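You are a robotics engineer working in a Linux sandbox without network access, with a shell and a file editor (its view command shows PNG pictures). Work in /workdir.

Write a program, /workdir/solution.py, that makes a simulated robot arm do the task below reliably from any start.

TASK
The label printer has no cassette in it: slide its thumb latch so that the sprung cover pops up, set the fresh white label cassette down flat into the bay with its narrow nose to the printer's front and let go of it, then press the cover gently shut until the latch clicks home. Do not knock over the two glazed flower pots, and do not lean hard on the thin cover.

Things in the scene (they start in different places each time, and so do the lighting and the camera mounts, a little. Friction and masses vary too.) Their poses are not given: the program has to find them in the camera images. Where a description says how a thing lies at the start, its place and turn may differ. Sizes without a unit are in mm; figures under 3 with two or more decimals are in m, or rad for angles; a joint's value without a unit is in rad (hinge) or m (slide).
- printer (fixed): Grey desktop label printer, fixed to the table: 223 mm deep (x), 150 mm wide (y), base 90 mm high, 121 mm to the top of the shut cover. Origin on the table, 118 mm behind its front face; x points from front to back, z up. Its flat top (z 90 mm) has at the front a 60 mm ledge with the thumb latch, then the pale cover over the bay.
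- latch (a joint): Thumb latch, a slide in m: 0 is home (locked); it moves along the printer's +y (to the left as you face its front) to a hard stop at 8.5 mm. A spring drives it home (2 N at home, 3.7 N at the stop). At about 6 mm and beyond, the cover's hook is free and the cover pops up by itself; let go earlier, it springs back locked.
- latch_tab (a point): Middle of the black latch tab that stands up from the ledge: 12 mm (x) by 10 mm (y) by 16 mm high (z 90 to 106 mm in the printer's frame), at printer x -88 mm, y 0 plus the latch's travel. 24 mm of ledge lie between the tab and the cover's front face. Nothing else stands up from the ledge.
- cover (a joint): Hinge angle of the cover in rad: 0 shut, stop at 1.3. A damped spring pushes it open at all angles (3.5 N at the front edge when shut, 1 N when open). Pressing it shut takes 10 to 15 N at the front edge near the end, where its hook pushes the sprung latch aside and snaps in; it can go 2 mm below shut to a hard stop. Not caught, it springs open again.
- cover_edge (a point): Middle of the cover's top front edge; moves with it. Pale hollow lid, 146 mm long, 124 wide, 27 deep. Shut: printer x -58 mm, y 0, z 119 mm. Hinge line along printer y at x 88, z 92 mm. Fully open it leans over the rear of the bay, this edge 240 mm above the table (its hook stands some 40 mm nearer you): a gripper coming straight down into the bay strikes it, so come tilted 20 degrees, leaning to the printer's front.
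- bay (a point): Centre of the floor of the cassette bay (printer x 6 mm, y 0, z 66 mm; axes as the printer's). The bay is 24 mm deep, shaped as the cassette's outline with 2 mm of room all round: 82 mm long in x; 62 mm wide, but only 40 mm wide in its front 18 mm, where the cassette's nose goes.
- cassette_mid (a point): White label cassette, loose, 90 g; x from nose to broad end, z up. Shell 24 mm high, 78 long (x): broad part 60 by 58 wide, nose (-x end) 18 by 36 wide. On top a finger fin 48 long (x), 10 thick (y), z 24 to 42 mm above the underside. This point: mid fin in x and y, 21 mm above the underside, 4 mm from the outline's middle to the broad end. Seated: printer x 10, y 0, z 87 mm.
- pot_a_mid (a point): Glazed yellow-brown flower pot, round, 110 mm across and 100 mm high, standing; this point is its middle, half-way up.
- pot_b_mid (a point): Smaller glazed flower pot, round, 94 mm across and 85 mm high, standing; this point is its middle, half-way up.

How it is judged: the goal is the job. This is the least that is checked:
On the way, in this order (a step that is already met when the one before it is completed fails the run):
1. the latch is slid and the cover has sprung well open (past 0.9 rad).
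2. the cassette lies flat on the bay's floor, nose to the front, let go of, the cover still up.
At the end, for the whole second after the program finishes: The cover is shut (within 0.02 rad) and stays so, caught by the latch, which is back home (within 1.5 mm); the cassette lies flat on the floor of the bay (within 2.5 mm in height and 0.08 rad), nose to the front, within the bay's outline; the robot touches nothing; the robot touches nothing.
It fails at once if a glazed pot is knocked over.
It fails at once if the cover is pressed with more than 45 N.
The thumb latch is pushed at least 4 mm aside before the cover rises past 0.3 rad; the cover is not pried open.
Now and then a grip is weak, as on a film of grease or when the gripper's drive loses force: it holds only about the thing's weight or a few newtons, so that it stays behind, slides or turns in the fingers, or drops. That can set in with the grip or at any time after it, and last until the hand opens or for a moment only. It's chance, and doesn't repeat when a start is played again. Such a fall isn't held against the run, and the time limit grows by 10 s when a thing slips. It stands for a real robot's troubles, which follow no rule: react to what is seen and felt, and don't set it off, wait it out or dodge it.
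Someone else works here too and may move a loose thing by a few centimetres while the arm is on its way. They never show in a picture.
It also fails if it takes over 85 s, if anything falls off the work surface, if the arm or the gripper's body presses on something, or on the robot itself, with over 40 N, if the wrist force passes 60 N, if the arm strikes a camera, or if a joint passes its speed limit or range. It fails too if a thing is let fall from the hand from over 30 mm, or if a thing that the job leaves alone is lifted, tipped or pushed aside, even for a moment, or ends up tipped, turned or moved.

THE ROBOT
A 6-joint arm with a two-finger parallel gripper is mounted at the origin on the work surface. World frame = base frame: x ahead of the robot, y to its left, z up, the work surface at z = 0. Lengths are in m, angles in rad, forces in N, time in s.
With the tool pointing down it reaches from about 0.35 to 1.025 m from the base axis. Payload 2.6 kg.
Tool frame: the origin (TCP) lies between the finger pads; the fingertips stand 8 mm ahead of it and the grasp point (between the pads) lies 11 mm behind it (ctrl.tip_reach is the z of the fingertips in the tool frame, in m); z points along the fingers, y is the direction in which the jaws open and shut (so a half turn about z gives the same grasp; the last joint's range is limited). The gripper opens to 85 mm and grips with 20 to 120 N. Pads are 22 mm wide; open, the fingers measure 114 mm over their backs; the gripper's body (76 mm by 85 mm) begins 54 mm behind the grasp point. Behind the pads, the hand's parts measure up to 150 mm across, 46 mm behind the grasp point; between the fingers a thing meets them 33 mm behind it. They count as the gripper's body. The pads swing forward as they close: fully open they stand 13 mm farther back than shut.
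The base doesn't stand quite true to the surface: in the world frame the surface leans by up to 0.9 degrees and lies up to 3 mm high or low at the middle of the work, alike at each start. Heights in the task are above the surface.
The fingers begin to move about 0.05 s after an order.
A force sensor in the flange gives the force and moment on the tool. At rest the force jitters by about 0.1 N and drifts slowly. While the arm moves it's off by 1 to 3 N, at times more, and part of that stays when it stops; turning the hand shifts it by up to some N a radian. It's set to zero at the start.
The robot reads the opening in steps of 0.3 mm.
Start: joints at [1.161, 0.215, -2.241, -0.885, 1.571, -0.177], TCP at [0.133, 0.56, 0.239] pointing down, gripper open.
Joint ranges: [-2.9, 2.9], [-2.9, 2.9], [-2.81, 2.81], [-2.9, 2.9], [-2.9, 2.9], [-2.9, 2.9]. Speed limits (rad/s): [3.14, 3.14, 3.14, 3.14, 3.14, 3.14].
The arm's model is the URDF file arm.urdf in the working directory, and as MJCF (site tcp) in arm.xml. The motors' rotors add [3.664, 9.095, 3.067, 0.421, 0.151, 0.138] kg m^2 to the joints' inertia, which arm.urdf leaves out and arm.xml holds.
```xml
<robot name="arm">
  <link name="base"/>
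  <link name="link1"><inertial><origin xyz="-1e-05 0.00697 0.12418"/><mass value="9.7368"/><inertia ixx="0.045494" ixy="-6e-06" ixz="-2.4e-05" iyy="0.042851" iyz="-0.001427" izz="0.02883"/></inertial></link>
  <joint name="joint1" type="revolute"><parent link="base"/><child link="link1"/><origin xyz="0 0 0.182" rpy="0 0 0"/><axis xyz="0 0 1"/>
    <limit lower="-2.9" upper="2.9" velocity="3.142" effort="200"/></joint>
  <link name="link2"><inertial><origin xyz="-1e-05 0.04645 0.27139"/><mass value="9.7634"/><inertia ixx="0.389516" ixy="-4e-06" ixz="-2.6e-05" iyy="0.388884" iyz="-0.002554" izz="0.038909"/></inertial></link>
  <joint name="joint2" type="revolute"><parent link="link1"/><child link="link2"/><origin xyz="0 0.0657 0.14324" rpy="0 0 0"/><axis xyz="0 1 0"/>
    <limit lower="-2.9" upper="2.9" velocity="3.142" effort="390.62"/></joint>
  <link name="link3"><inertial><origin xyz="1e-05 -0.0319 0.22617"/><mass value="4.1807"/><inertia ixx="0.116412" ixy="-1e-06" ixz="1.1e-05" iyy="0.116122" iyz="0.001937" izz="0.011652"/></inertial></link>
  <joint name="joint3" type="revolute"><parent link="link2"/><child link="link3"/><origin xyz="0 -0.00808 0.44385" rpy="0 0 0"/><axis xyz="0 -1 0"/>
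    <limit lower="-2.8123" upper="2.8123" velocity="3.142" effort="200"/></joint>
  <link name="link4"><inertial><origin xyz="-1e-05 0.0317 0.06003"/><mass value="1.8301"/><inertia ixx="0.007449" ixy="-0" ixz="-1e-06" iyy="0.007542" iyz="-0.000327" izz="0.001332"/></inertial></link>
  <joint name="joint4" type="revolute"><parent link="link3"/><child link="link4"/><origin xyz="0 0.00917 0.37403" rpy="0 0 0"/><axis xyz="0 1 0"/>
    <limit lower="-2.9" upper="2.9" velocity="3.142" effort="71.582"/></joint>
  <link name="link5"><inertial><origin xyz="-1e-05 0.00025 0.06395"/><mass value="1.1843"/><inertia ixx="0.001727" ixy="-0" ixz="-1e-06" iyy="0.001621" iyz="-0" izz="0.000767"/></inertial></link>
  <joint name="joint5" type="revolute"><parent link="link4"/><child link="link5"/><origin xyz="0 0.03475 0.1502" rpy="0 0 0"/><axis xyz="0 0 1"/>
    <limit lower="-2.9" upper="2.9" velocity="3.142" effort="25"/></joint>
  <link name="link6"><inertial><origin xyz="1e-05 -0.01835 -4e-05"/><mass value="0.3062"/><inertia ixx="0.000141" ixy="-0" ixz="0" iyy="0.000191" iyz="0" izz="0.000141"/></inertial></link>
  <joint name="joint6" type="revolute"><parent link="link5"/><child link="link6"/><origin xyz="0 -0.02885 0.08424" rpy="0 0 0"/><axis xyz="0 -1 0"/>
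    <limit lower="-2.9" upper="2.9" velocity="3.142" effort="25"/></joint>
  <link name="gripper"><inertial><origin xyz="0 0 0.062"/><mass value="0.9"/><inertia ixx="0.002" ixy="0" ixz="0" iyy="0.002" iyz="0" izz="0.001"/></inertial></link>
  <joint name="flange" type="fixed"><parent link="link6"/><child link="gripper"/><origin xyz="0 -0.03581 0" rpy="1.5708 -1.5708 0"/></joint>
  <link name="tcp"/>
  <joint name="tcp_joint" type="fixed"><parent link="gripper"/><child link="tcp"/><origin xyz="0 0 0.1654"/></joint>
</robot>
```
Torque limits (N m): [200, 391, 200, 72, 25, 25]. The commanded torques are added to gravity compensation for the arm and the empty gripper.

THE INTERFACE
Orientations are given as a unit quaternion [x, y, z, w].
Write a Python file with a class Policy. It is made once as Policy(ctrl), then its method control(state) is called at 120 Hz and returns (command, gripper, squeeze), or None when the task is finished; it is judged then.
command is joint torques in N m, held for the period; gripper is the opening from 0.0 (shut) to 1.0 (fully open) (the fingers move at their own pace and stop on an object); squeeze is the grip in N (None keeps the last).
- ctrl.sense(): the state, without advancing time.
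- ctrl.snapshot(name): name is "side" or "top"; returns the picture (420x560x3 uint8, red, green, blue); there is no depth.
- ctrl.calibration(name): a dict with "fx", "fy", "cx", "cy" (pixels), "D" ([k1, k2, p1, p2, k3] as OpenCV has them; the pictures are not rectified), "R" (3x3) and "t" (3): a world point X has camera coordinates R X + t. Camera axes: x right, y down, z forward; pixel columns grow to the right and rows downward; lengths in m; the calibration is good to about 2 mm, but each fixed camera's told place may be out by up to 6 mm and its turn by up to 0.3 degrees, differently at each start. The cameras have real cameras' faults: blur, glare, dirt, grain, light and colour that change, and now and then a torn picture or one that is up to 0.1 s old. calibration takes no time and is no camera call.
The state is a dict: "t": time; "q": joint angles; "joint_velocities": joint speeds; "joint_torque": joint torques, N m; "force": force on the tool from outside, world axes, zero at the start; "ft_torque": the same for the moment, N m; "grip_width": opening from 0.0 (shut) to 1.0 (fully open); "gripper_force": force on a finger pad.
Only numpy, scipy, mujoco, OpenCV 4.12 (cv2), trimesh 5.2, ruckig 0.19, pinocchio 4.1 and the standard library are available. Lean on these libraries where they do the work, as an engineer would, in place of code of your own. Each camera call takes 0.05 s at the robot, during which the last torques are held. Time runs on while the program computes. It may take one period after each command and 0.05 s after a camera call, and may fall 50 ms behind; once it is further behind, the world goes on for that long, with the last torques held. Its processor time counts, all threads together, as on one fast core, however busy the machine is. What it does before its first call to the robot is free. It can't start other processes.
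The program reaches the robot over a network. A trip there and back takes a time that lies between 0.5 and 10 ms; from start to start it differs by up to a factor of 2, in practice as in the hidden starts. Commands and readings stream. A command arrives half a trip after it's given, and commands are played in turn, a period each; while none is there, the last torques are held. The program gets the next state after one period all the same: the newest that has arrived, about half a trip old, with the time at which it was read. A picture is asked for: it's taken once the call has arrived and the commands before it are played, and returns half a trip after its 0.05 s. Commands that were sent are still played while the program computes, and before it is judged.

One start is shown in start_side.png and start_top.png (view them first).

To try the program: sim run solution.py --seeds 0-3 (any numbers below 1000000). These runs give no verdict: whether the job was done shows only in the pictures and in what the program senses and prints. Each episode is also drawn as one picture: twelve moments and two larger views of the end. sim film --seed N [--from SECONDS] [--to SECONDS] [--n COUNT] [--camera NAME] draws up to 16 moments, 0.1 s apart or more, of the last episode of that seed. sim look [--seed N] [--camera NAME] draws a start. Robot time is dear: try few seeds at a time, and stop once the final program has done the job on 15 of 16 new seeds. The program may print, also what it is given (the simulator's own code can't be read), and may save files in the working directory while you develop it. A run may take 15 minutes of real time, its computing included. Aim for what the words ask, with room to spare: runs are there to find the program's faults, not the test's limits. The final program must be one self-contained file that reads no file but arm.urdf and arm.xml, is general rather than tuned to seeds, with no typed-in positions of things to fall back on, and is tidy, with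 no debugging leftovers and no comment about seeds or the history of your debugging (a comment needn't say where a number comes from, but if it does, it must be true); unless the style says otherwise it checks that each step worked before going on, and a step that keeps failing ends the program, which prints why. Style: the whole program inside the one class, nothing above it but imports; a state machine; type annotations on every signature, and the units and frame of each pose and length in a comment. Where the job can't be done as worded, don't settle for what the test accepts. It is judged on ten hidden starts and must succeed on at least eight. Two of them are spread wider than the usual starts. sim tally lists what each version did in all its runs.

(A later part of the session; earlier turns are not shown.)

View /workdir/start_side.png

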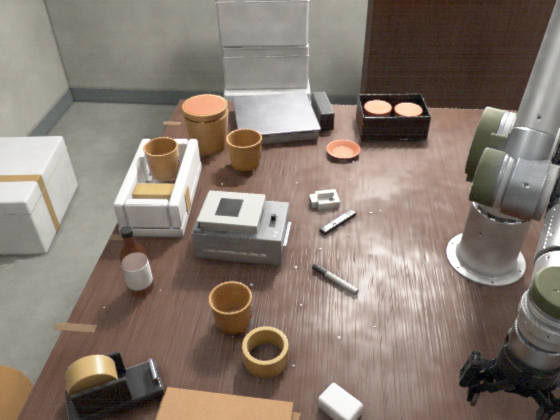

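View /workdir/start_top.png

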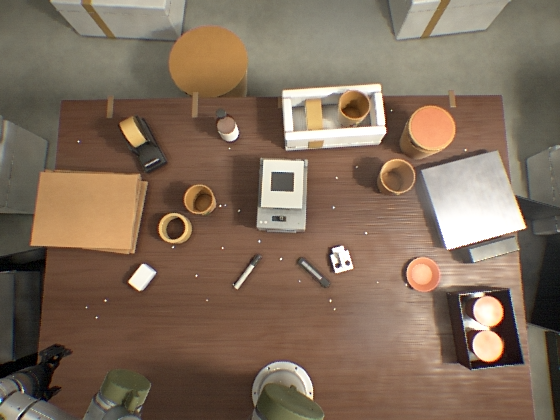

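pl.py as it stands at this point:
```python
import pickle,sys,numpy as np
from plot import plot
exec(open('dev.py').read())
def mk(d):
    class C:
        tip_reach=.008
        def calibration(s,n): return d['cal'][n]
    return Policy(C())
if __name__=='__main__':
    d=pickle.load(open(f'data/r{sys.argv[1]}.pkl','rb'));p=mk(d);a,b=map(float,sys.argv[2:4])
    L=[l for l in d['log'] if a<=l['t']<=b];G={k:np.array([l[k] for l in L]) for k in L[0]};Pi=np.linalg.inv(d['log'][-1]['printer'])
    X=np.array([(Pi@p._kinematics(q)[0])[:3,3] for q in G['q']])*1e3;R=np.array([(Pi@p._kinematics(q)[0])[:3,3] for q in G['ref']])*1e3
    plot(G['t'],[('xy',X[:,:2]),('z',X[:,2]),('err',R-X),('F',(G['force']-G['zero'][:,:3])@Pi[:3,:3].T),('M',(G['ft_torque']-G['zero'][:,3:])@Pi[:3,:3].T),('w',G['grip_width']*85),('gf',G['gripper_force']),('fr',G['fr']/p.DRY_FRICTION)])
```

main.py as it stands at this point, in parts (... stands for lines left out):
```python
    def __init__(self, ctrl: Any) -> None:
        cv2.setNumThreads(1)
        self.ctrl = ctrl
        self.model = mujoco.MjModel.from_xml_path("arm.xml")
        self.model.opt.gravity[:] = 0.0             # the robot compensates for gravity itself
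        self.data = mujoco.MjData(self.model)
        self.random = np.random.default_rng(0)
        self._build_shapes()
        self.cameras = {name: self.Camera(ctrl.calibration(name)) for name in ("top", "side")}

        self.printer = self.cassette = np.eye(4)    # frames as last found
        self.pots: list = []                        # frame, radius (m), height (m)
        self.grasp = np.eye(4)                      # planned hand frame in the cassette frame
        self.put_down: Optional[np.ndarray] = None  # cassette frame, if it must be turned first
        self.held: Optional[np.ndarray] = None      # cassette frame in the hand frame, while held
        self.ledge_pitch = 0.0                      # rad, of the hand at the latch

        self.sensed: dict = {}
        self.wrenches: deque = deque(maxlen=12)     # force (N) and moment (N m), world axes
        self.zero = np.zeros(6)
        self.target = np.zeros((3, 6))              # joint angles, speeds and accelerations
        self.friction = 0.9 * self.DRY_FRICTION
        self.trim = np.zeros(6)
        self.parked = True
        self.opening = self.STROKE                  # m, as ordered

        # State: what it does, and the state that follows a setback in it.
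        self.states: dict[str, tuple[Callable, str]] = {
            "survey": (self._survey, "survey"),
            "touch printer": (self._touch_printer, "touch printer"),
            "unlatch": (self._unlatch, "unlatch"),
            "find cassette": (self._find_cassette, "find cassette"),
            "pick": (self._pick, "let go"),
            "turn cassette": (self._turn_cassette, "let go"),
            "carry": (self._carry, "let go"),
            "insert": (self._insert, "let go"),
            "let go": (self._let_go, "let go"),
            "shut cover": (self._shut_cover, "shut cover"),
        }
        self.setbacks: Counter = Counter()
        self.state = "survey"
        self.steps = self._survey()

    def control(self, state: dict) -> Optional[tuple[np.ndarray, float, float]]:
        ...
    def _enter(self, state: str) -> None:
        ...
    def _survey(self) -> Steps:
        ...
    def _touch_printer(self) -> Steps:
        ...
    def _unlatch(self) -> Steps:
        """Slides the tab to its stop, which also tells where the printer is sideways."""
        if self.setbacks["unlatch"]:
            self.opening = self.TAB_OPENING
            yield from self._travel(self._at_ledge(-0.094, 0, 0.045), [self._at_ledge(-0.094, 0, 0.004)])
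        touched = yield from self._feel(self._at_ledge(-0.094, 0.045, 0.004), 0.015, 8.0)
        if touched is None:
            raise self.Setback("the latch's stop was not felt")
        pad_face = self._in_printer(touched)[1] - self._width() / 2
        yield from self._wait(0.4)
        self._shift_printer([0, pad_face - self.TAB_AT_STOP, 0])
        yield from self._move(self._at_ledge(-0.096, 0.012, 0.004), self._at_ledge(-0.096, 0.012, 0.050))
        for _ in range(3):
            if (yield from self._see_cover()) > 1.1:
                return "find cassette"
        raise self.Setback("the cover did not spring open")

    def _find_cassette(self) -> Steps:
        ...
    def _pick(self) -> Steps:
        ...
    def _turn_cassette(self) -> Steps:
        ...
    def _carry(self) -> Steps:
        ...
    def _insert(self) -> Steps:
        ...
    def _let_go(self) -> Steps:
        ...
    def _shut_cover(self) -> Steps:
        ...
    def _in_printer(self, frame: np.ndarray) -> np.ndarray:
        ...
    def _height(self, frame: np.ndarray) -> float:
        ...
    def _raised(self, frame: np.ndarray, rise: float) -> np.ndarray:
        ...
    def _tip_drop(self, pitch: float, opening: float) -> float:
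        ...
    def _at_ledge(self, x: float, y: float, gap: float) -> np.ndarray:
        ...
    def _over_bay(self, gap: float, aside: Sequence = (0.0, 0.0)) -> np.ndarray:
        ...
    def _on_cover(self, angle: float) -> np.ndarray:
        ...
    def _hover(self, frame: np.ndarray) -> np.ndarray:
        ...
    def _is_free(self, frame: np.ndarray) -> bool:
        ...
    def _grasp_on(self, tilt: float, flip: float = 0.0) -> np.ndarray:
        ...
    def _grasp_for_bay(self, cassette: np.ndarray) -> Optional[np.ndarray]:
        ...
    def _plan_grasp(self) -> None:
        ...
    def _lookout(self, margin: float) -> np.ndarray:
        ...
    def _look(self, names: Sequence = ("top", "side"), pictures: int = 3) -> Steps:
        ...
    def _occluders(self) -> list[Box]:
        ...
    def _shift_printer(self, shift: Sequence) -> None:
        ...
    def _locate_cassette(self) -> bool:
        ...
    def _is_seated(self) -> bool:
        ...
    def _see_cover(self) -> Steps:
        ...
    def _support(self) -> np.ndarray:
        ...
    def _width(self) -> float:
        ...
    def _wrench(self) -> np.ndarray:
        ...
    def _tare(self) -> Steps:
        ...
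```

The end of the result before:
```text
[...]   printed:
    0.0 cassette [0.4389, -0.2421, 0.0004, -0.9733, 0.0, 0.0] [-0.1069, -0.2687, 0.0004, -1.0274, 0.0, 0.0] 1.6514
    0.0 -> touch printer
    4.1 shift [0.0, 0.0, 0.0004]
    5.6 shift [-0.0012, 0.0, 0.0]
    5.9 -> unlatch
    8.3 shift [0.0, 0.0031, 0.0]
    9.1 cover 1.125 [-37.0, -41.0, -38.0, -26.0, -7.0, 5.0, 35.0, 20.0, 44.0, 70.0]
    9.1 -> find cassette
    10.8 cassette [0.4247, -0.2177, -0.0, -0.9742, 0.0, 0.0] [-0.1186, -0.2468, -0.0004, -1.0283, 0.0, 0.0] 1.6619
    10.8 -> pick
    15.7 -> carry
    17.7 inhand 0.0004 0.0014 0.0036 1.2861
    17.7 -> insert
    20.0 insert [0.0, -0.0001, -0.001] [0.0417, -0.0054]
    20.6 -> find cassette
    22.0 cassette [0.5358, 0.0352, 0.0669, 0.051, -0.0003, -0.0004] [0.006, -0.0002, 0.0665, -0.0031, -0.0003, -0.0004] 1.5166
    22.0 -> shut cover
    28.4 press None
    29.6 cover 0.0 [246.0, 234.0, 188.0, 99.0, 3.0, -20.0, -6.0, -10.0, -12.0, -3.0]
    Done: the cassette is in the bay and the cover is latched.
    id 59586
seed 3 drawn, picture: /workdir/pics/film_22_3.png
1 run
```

```bash
cd /workdir; python pl.py 3 2 30; cat > pv.py <<'E'
from pl import *
def tiles(s,sel=None,r=70,k=380):
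    d=pickle.load(open(f'data/r{s}.pkl','rb'));p=mk(d);out=[];seen=set()
    for t,n,im,i in d['pics']:
        if (t,n) in seen or (sel and not sel(t,n,i)): continue
        seen.add((t,n));c=p.cameras[n];c.matrix=i['mat'];im=cv2.remap(im,*c.maps,cv2.INTER_CUBIC)[...,::-1]
        f=i['cassette'] if i['state']=='find cassette' else i['printer']@p._frame([0,0,.13])
        if t<.1: continue
        u=c.project(f,np.zeros((1,3))).ravel();im=cv2.resize(cv2.getRectSubPix(np.ascontiguousarray(im),(2*r,2*r),tuple(map(float,u))),(k,k),interpolation=cv2.INTER_CUBIC)
        cv2.putText(im,f"{s} {t:.1f} {i['state']}",(3,18),0,.6,(0,255,0),2);out.append(im)
    return out
def sheet(out,n=5,fn='z2.png'):
    out=out+[out[0]*0]*(-len(out)%n);cv2.imwrite(fn,np.vstack([np.hstack(out[i:i+n]) for i in range(0,len(out),n)]))
if __name__=='__main__': sheet(sum((tiles(s,k=470) for s in sys.argv[1:]),[]),4)
E
python pv.py 3
```

View /workdir/z.png

View /workdir/z2.png

View /workdir/pics/film_22_3.png

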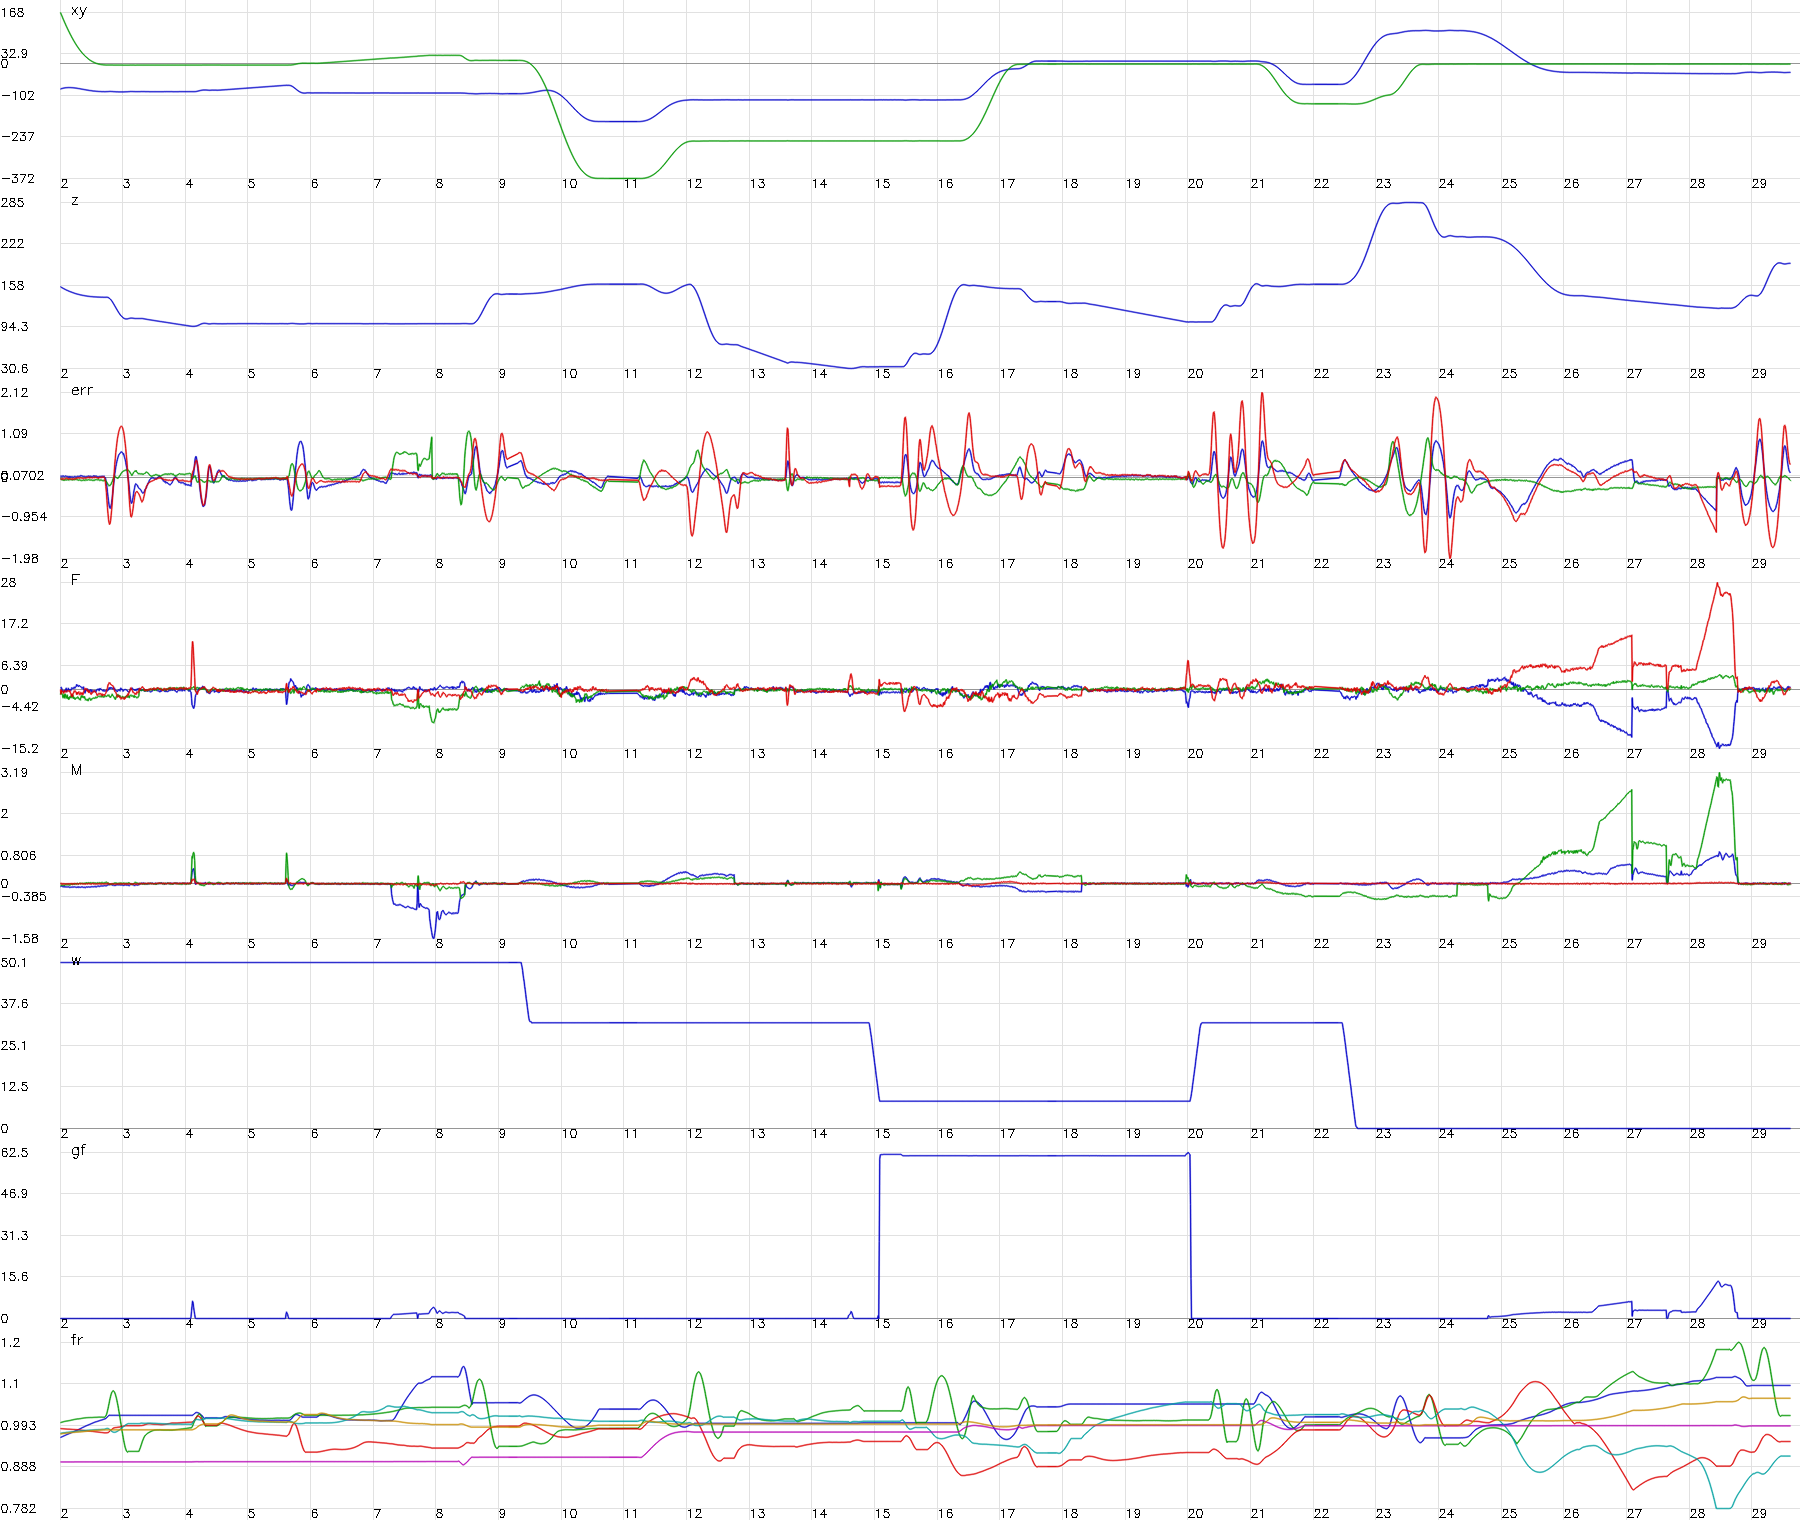

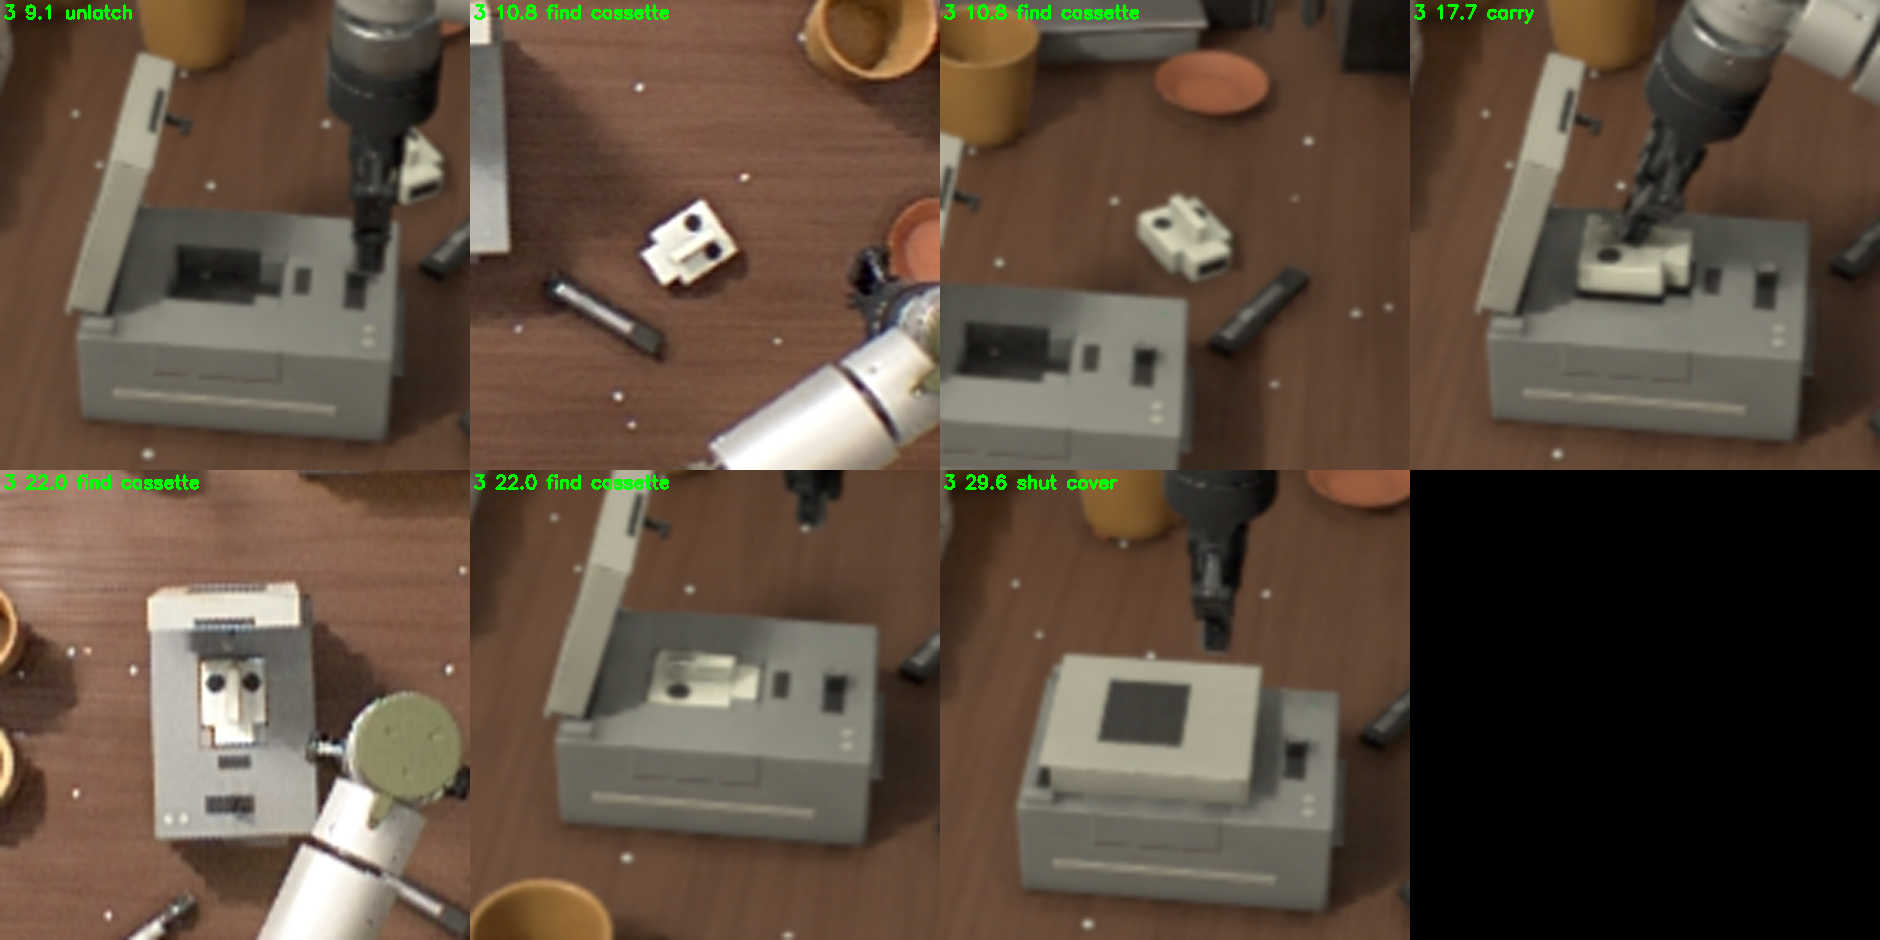

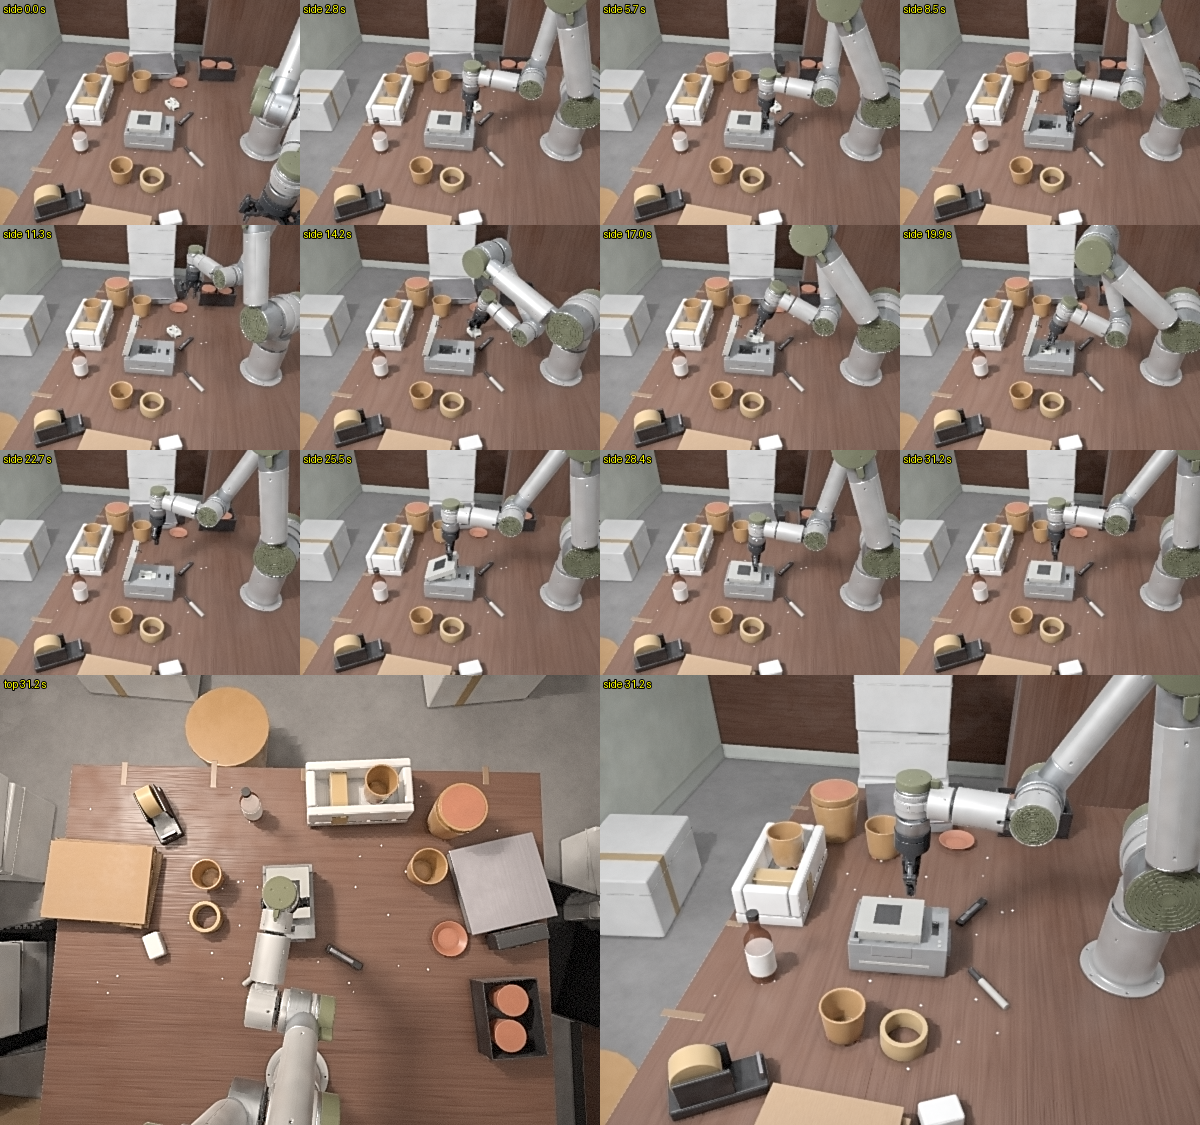

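```bash
cd /workdir; python pl.py 3 24.2 29
```

View /workdir/z.png

```bash
cd /workdir; python - <<'E'
from pl import *
d=pickle.load(open('data/r3.pkl','rb'));p=mk(d);p.printer=d['log'][-1]['printer']
for a,b,k in((26.3,28.5,6),(7.2,8.1,5),(19.85,20.05,2)):
  for l in [l for l in d['log'] if a<l['t']<b][::k]:
    print(l['t'],(p._in_printer(p._kinematics(l['q'])[0])[:3]*1e3).round(1),((l['force']-l['zero'][:3])@p.printer[:3,:3]).round(1),((l['ft_torque']-l['zero'][3:])@p.printer[:3,:3]).round(2))
E
```

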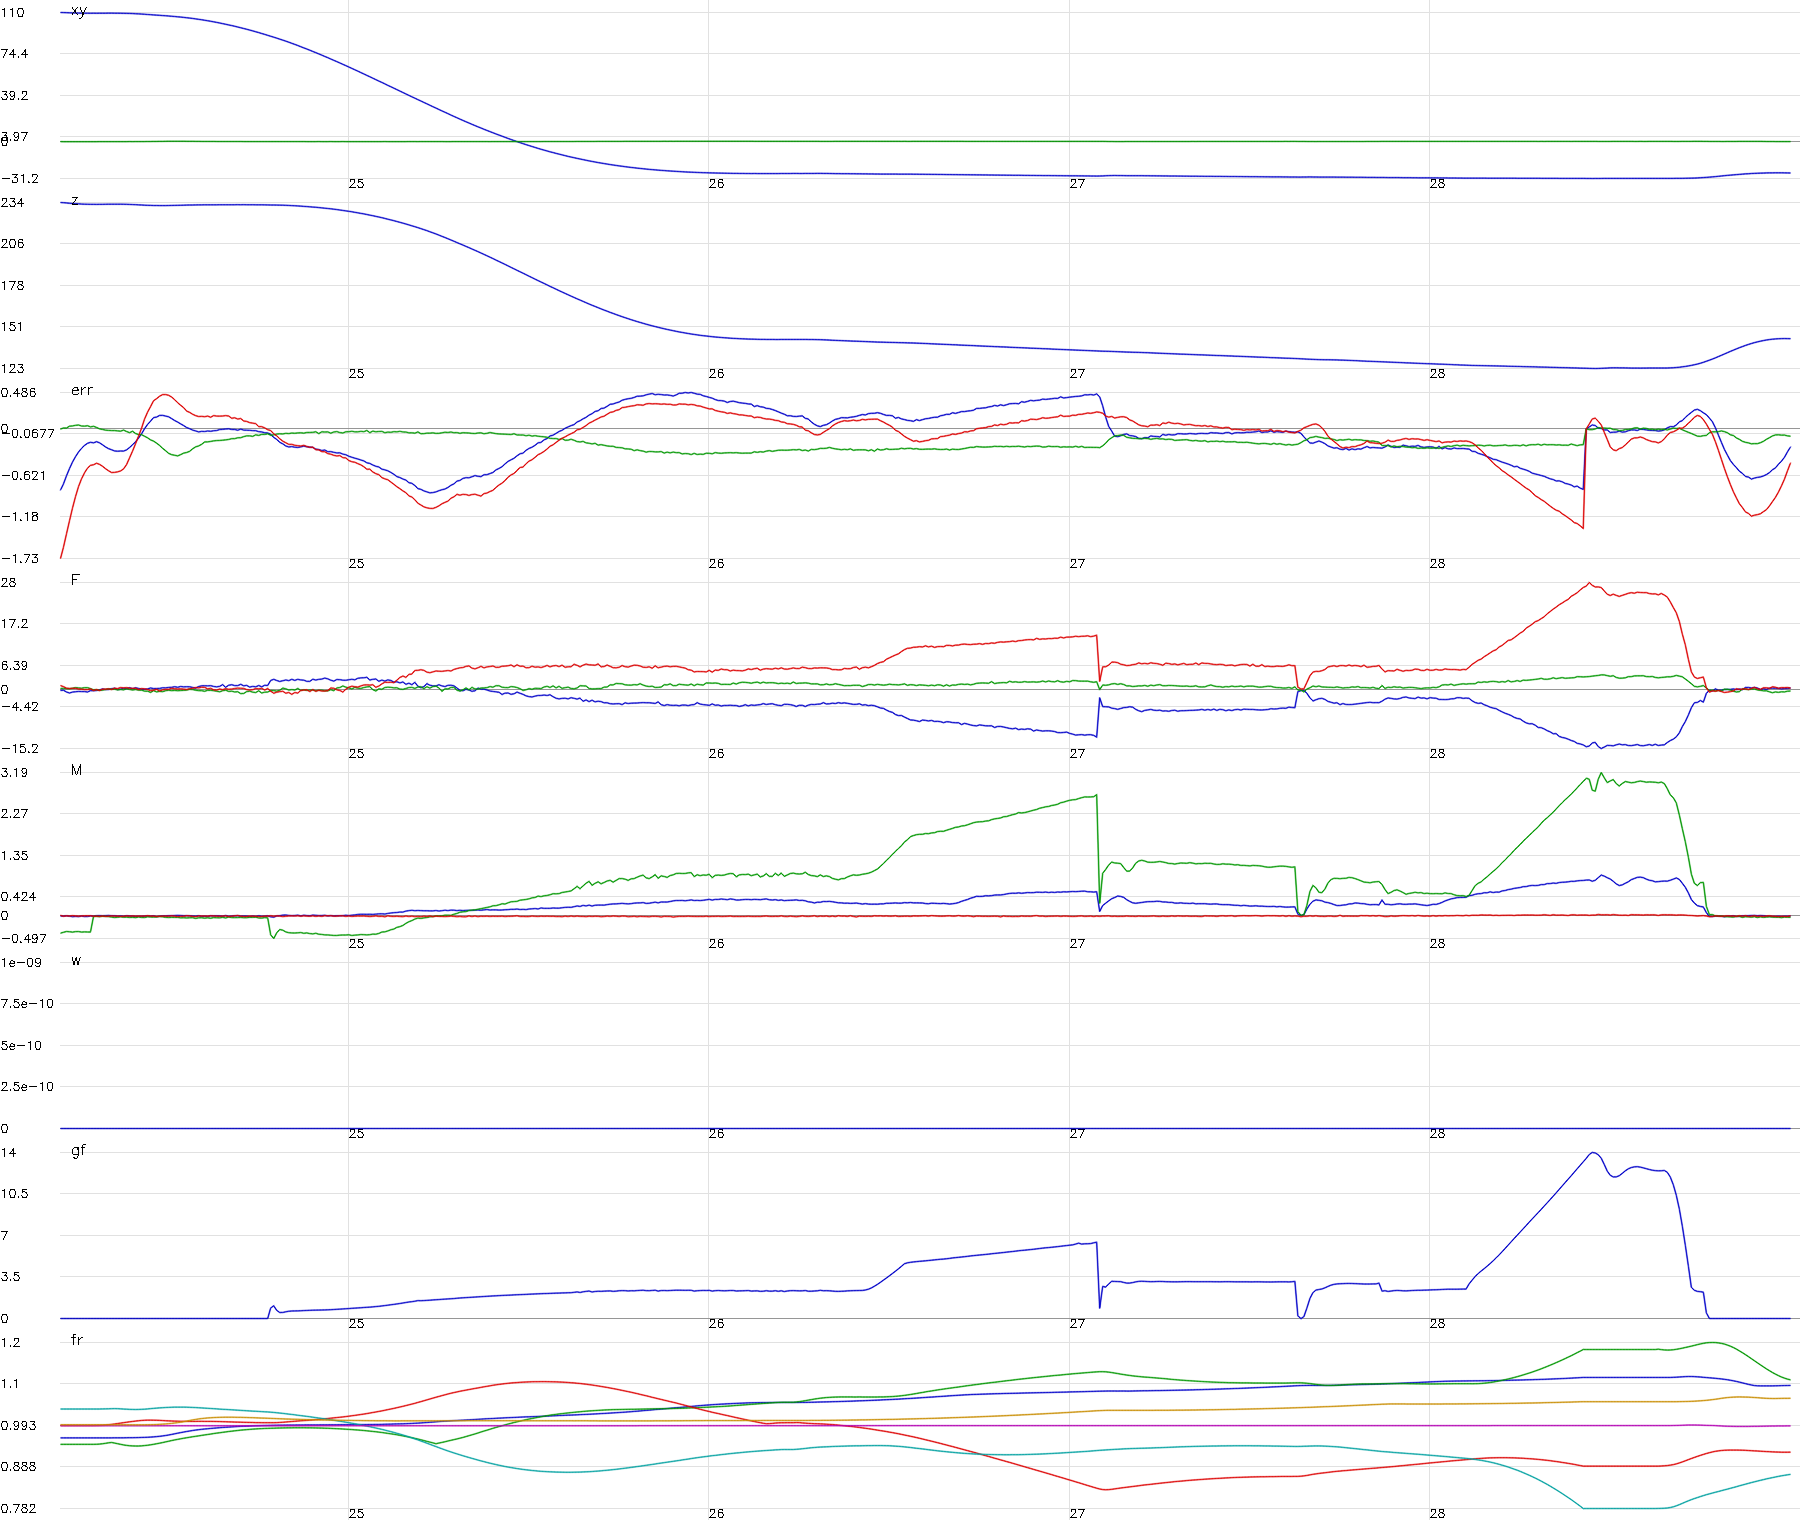

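```text
26.3083 [-26.9   0.3 142.1] [-3.6  1.3  5.8] [ 0.31  0.91 -0.  ]
26.3583 [-27.1   0.3 141.6] [-3.3  1.5  5.2] [0.29 0.8  0.01]
26.4083 [-27.3   0.3 141.1] [-3.7  1.2  6. ] [ 0.29  0.91 -0.02]
26.4583 [-27.4   0.3 140.6] [-4.1  1.3  6.4] [0.27 1.01 0.01]
26.5083 [-27.5   0.3 140.3] [-5.8  1.4  8.8] [ 0.29  1.37 -0.  ]
26.5583 [-27.6   0.3 140. ] [-7.8  1.4 10.9] [ 0.3   1.76 -0.01]
26.6083 [-27.7   0.3 139.5] [-8.1  1.1 11.2] [ 0.27  1.83 -0.  ]
26.6583 [-27.9   0.3 138.9] [-8.3  1.3 11.6] [0.28 1.91 0.  ]
26.7083 [-28.1   0.3 138.4] [-8.7  1.5 12. ] [ 0.35  2.01 -0.  ]
26.7583 [-28.2   0.2 137.9] [-9.2  1.8 11.9] [ 0.44  2.1  -0.  ]
26.8083 [-28.4   0.2 137.3] [-9.5  1.9 12.5] [ 0.47  2.18 -0.02]
26.8583 [-28.5   0.2 136.8] [-10.3   2.   12.8] [ 0.51  2.3  -0.01]
26.9083 [-28.7   0.2 136.3] [-10.4   2.1  13.4] [0.53 2.37 0.01]
26.9583 [-28.8   0.2 135.8] [-10.8   2.1  13.5] [ 0.52  2.47 -0.  ]
27.0083 [-29.    0.2 135.3] [-11.5   2.5  13.8] [ 0.55  2.58 -0.01]
27.0583 [-29.1   0.2 134.8] [-11.6   2.1  13.9] [ 0.54  2.64 -0.  ]
27.1083 [-2.880e+01  1.000e-01  1.343e+02] [-4.4  1.3  6.5] [0.34 1.14 0.  ]
27.1583 [-2.890e+01  1.000e-01  1.338e+02] [-4.5  1.1  6.4] [0.36 1.   0.  ]
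27.2083 [-2.890e+01  1.000e-01  1.335e+02] [-5.3  1.2  6.9] [ 0.31  1.22 -0.  ]
27.2583 [-2.910e+01  1.000e-01  1.329e+02] [-5.5  1.1  6.5] [ 0.31  1.2  -0.  ]
27.3083 [-2.920e+01  1.000e-01  1.325e+02] [-5.4  1.   6.7] [0.29 1.18 0.  ]
27.3583 [-29.3   0.2 132. ] [-5.2  0.8  6.6] [ 0.27  1.17 -0.01]
27.4083 [-29.5   0.2 131.5] [-5.3  0.9  6.6] [ 0.27  1.15 -0.01]
27.4583 [-29.6   0.2 131.1] [-5.1  0.9  6.3] [ 0.24  1.14 -0.01]
27.5083 [-29.7   0.2 130.6] [-5.1  1.   6.7] [0.22 1.12 0.01]
27.5583 [-29.9   0.2 130.1] [-4.9  1.   6.1] [0.21 1.09 0.01]
27.6083 [-30.    0.2 129.7] [-4.5  0.7  6.5] [0.2  1.09 0.01]
27.6583 [-3.000e+01  1.000e-01  1.291e+02] [-0.9  0.2  2. ] [ 0.16  0.24 -0.  ]
27.7083 [-3.010e+01  1.000e-01  1.287e+02] [-2.5  0.8  5.4] [ 0.31  0.6  -0.01]
27.7583 [-3.010e+01  1.000e-01  1.284e+02] [-3.5  0.5  6.4] [ 0.24  0.84 -0.  ]
27.8083 [-3.020e+01  1.000e-01  1.279e+02] [-3.5  0.6  6.1] [0.28 0.78 0.01]
27.8583 [-30.4   0.2 127.4] [-3.3  0.4  6.4] [0.25 0.77 0.01]
27.9083 [-30.5   0.2 126.9] [-2.4  0.7  5.4] [ 0.27  0.58 -0.  ]
27.9583 [-30.6   0.2 126.4] [-2.2  0.6  5.4] [0.27 0.53 0.  ]
28.0083 [-30.7   0.3 125.9] [-2.1  0.7  5.2] [0.26 0.5  0.01]
28.0583 [-30.8   0.2 125.4] [-2.3  1.5  5.3] [0.38 0.5  0.01]
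28.1083 [-31.    0.2 124.9] [-2.2  1.6  5.9] [0.45 0.46 0.01]
28.1583 [-31.    0.2 124.7] [-4.1  2.   9.1] [0.52 0.87 0.02]
28.2083 [-31.    0.2 124.4] [-6.1  2.1 12.3] [0.57 1.25 0.02]
28.2583 [-31.1   0.2 124.1] [-8.1  2.6 15.3] [0.65 1.66 0.02]
28.3083 [-31.1   0.2 123.8] [-9.8  3.  18.6] [0.7  2.06 0.02]
28.3583 [-31.1   0.2 123.4] [-12.1   3.1  22.2] [0.74 2.45 0.02]
28.4083 [-31.2   0.2 123.1] [-13.9   3.5  25.4] [0.78 2.85 0.02]
28.4583 [-31.2   0.2 122.8] [-13.6   3.7  26.8] [0.79 2.77 0.02]
7.2083 [-93.9  18.8  99.3] [ 0.3 -0.4  0.3] [-0.01 -0.01 -0.01]
7.25 [-94.1  19.5  99.2] [ 0.4 -0.7  0.1] [-0.01 -0.01 -0.01]
7.2917 [-94.1  19.9  99.1] [ 0.  -2.8 -0.6] [-0.38 -0.08 -0.01]
7.3333 [-94.1  20.1  99.1] [-0.3 -4.  -0.8] [-0.58  0.   -0.02]
7.375 [-94.1  20.7  99.1] [-0.4 -3.9 -0.6] [-0.62  0.   -0.02]
7.4167 [-94.1  21.4  99.2] [-0.2 -3.6 -1.3] [-0.61 -0.01 -0.03]
7.4583 [-94.1  22.   99.2] [-0.5 -4.  -1.3] [-0.64  0.02 -0.03]
7.5 [-94.1  22.6  99.2] [ 0.2 -4.3 -1.2] [-0.68  0.   -0.02]
7.5417 [-94.1  23.2  99.2] [ 0.5 -4.3 -2.4] [-0.66 -0.06 -0.02]
7.5833 [-94.1  23.8  99.2] [ 0.5 -4.7 -2.9] [-0.69 -0.05 -0.02]
7.625 [-94.1  24.5  99.3] [ 0.6 -4.7 -3.2] [-0.7  -0.07 -0.01]
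7.6667 [-94.1  25.1  99.2] [ 0.3 -4.7 -2.6] [-0.74 -0.02 -0.02]
7.7083 [-94.   26.1  99.3] [-0.6 -0.7  0.2] [-0.21  0.22 -0.05]
7.75 [-94.1  26.6  99.3] [ 0.3 -3.6 -1.6] [-0.59 -0.03 -0.01]
7.7917 [-94.1  27.1  99.3] [-0.2 -4.1 -0.6] [-0.68  0.01 -0.02]
7.8333 [-94.1  27.7  99.3] [ 0.  -4.3 -0.5] [-0.7   0.02 -0.03]
7.875 [-94.1  28.4  99.3] [-0.1 -4.4  0.1] [-0.73  0.02 -0.02]
7.9167 [-94.1  28.5  99.3] [ 0.2 -7.5 -1.3] [-1.32 -0.05 -0.03]
7.9583 [-94.1  28.6  99.3] [ 0.4 -8.5 -1.4] [-1.58 -0.07 -0.04]
8.0 [-94.   28.5  99.3] [ 0.1 -5.8 -0.8] [-0.95 -0.02 -0.02]
8.0417 [-94.1  28.5  99.3] [ 0.9 -5.6 -1.3] [-1.03 -0.16 -0.01]
8.0833 [-94.1  28.5  99.3] [ 0.8 -5.2 -1.5] [-0.82 -0.13 -0.  ]
19.8583 [  9.6   0.  104. ] [0.2 0.5 0.2] [ 0.01 -0.01  0.  ]
19.875 [  9.6   0.  103.7] [0.3 0.7 0.4] [ 0.01 -0.01  0.  ]
19.8917 [  9.6   0.  103.4] [0.1 0.3 0.4] [ 0.01 -0.01  0.01]
19.9083 [  9.6   0.  103.1] [-0.1  0.7  0.3] [ 0.01 -0.01 -0.  ]
19.925 [  9.6   0.  102.8] [-0.2  0.6  0.6] [ 0.01 -0.01  0.01]
19.9417 [  9.6   0.  102.5] [-0.4  0.6  0.5] [ 0.01 -0.    0.01]
19.9583 [  9.6   0.  102.2] [-1.5  0.5  1.7] [0.01 0.07 0.01]
19.975 [ 9.600e+00 -1.000e-01  1.021e+02] [-3.1 -0.2  4.6] [-0.04  0.2   0.01]
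19.9917 [ 9.60e+00 -1.00e-01  1.02e+02] [-4.2 -0.4  7.7] [-0.1   0.17 -0.02]
20.0083 [  9.6  -0.2 101.9] [-3.2 -0.1  5.8] [-0.02  0.04 -0.01]
20.025 [ 9.600e+00 -1.000e-01  1.021e+02] [-2.   0.7  3.5] [0.1  0.09 0.05]
20.0417 [ 9.700e+00 -1.000e-01  1.021e+02] [-0.3  0.8  0.9] [ 0.04 -0.06  0.02]
```

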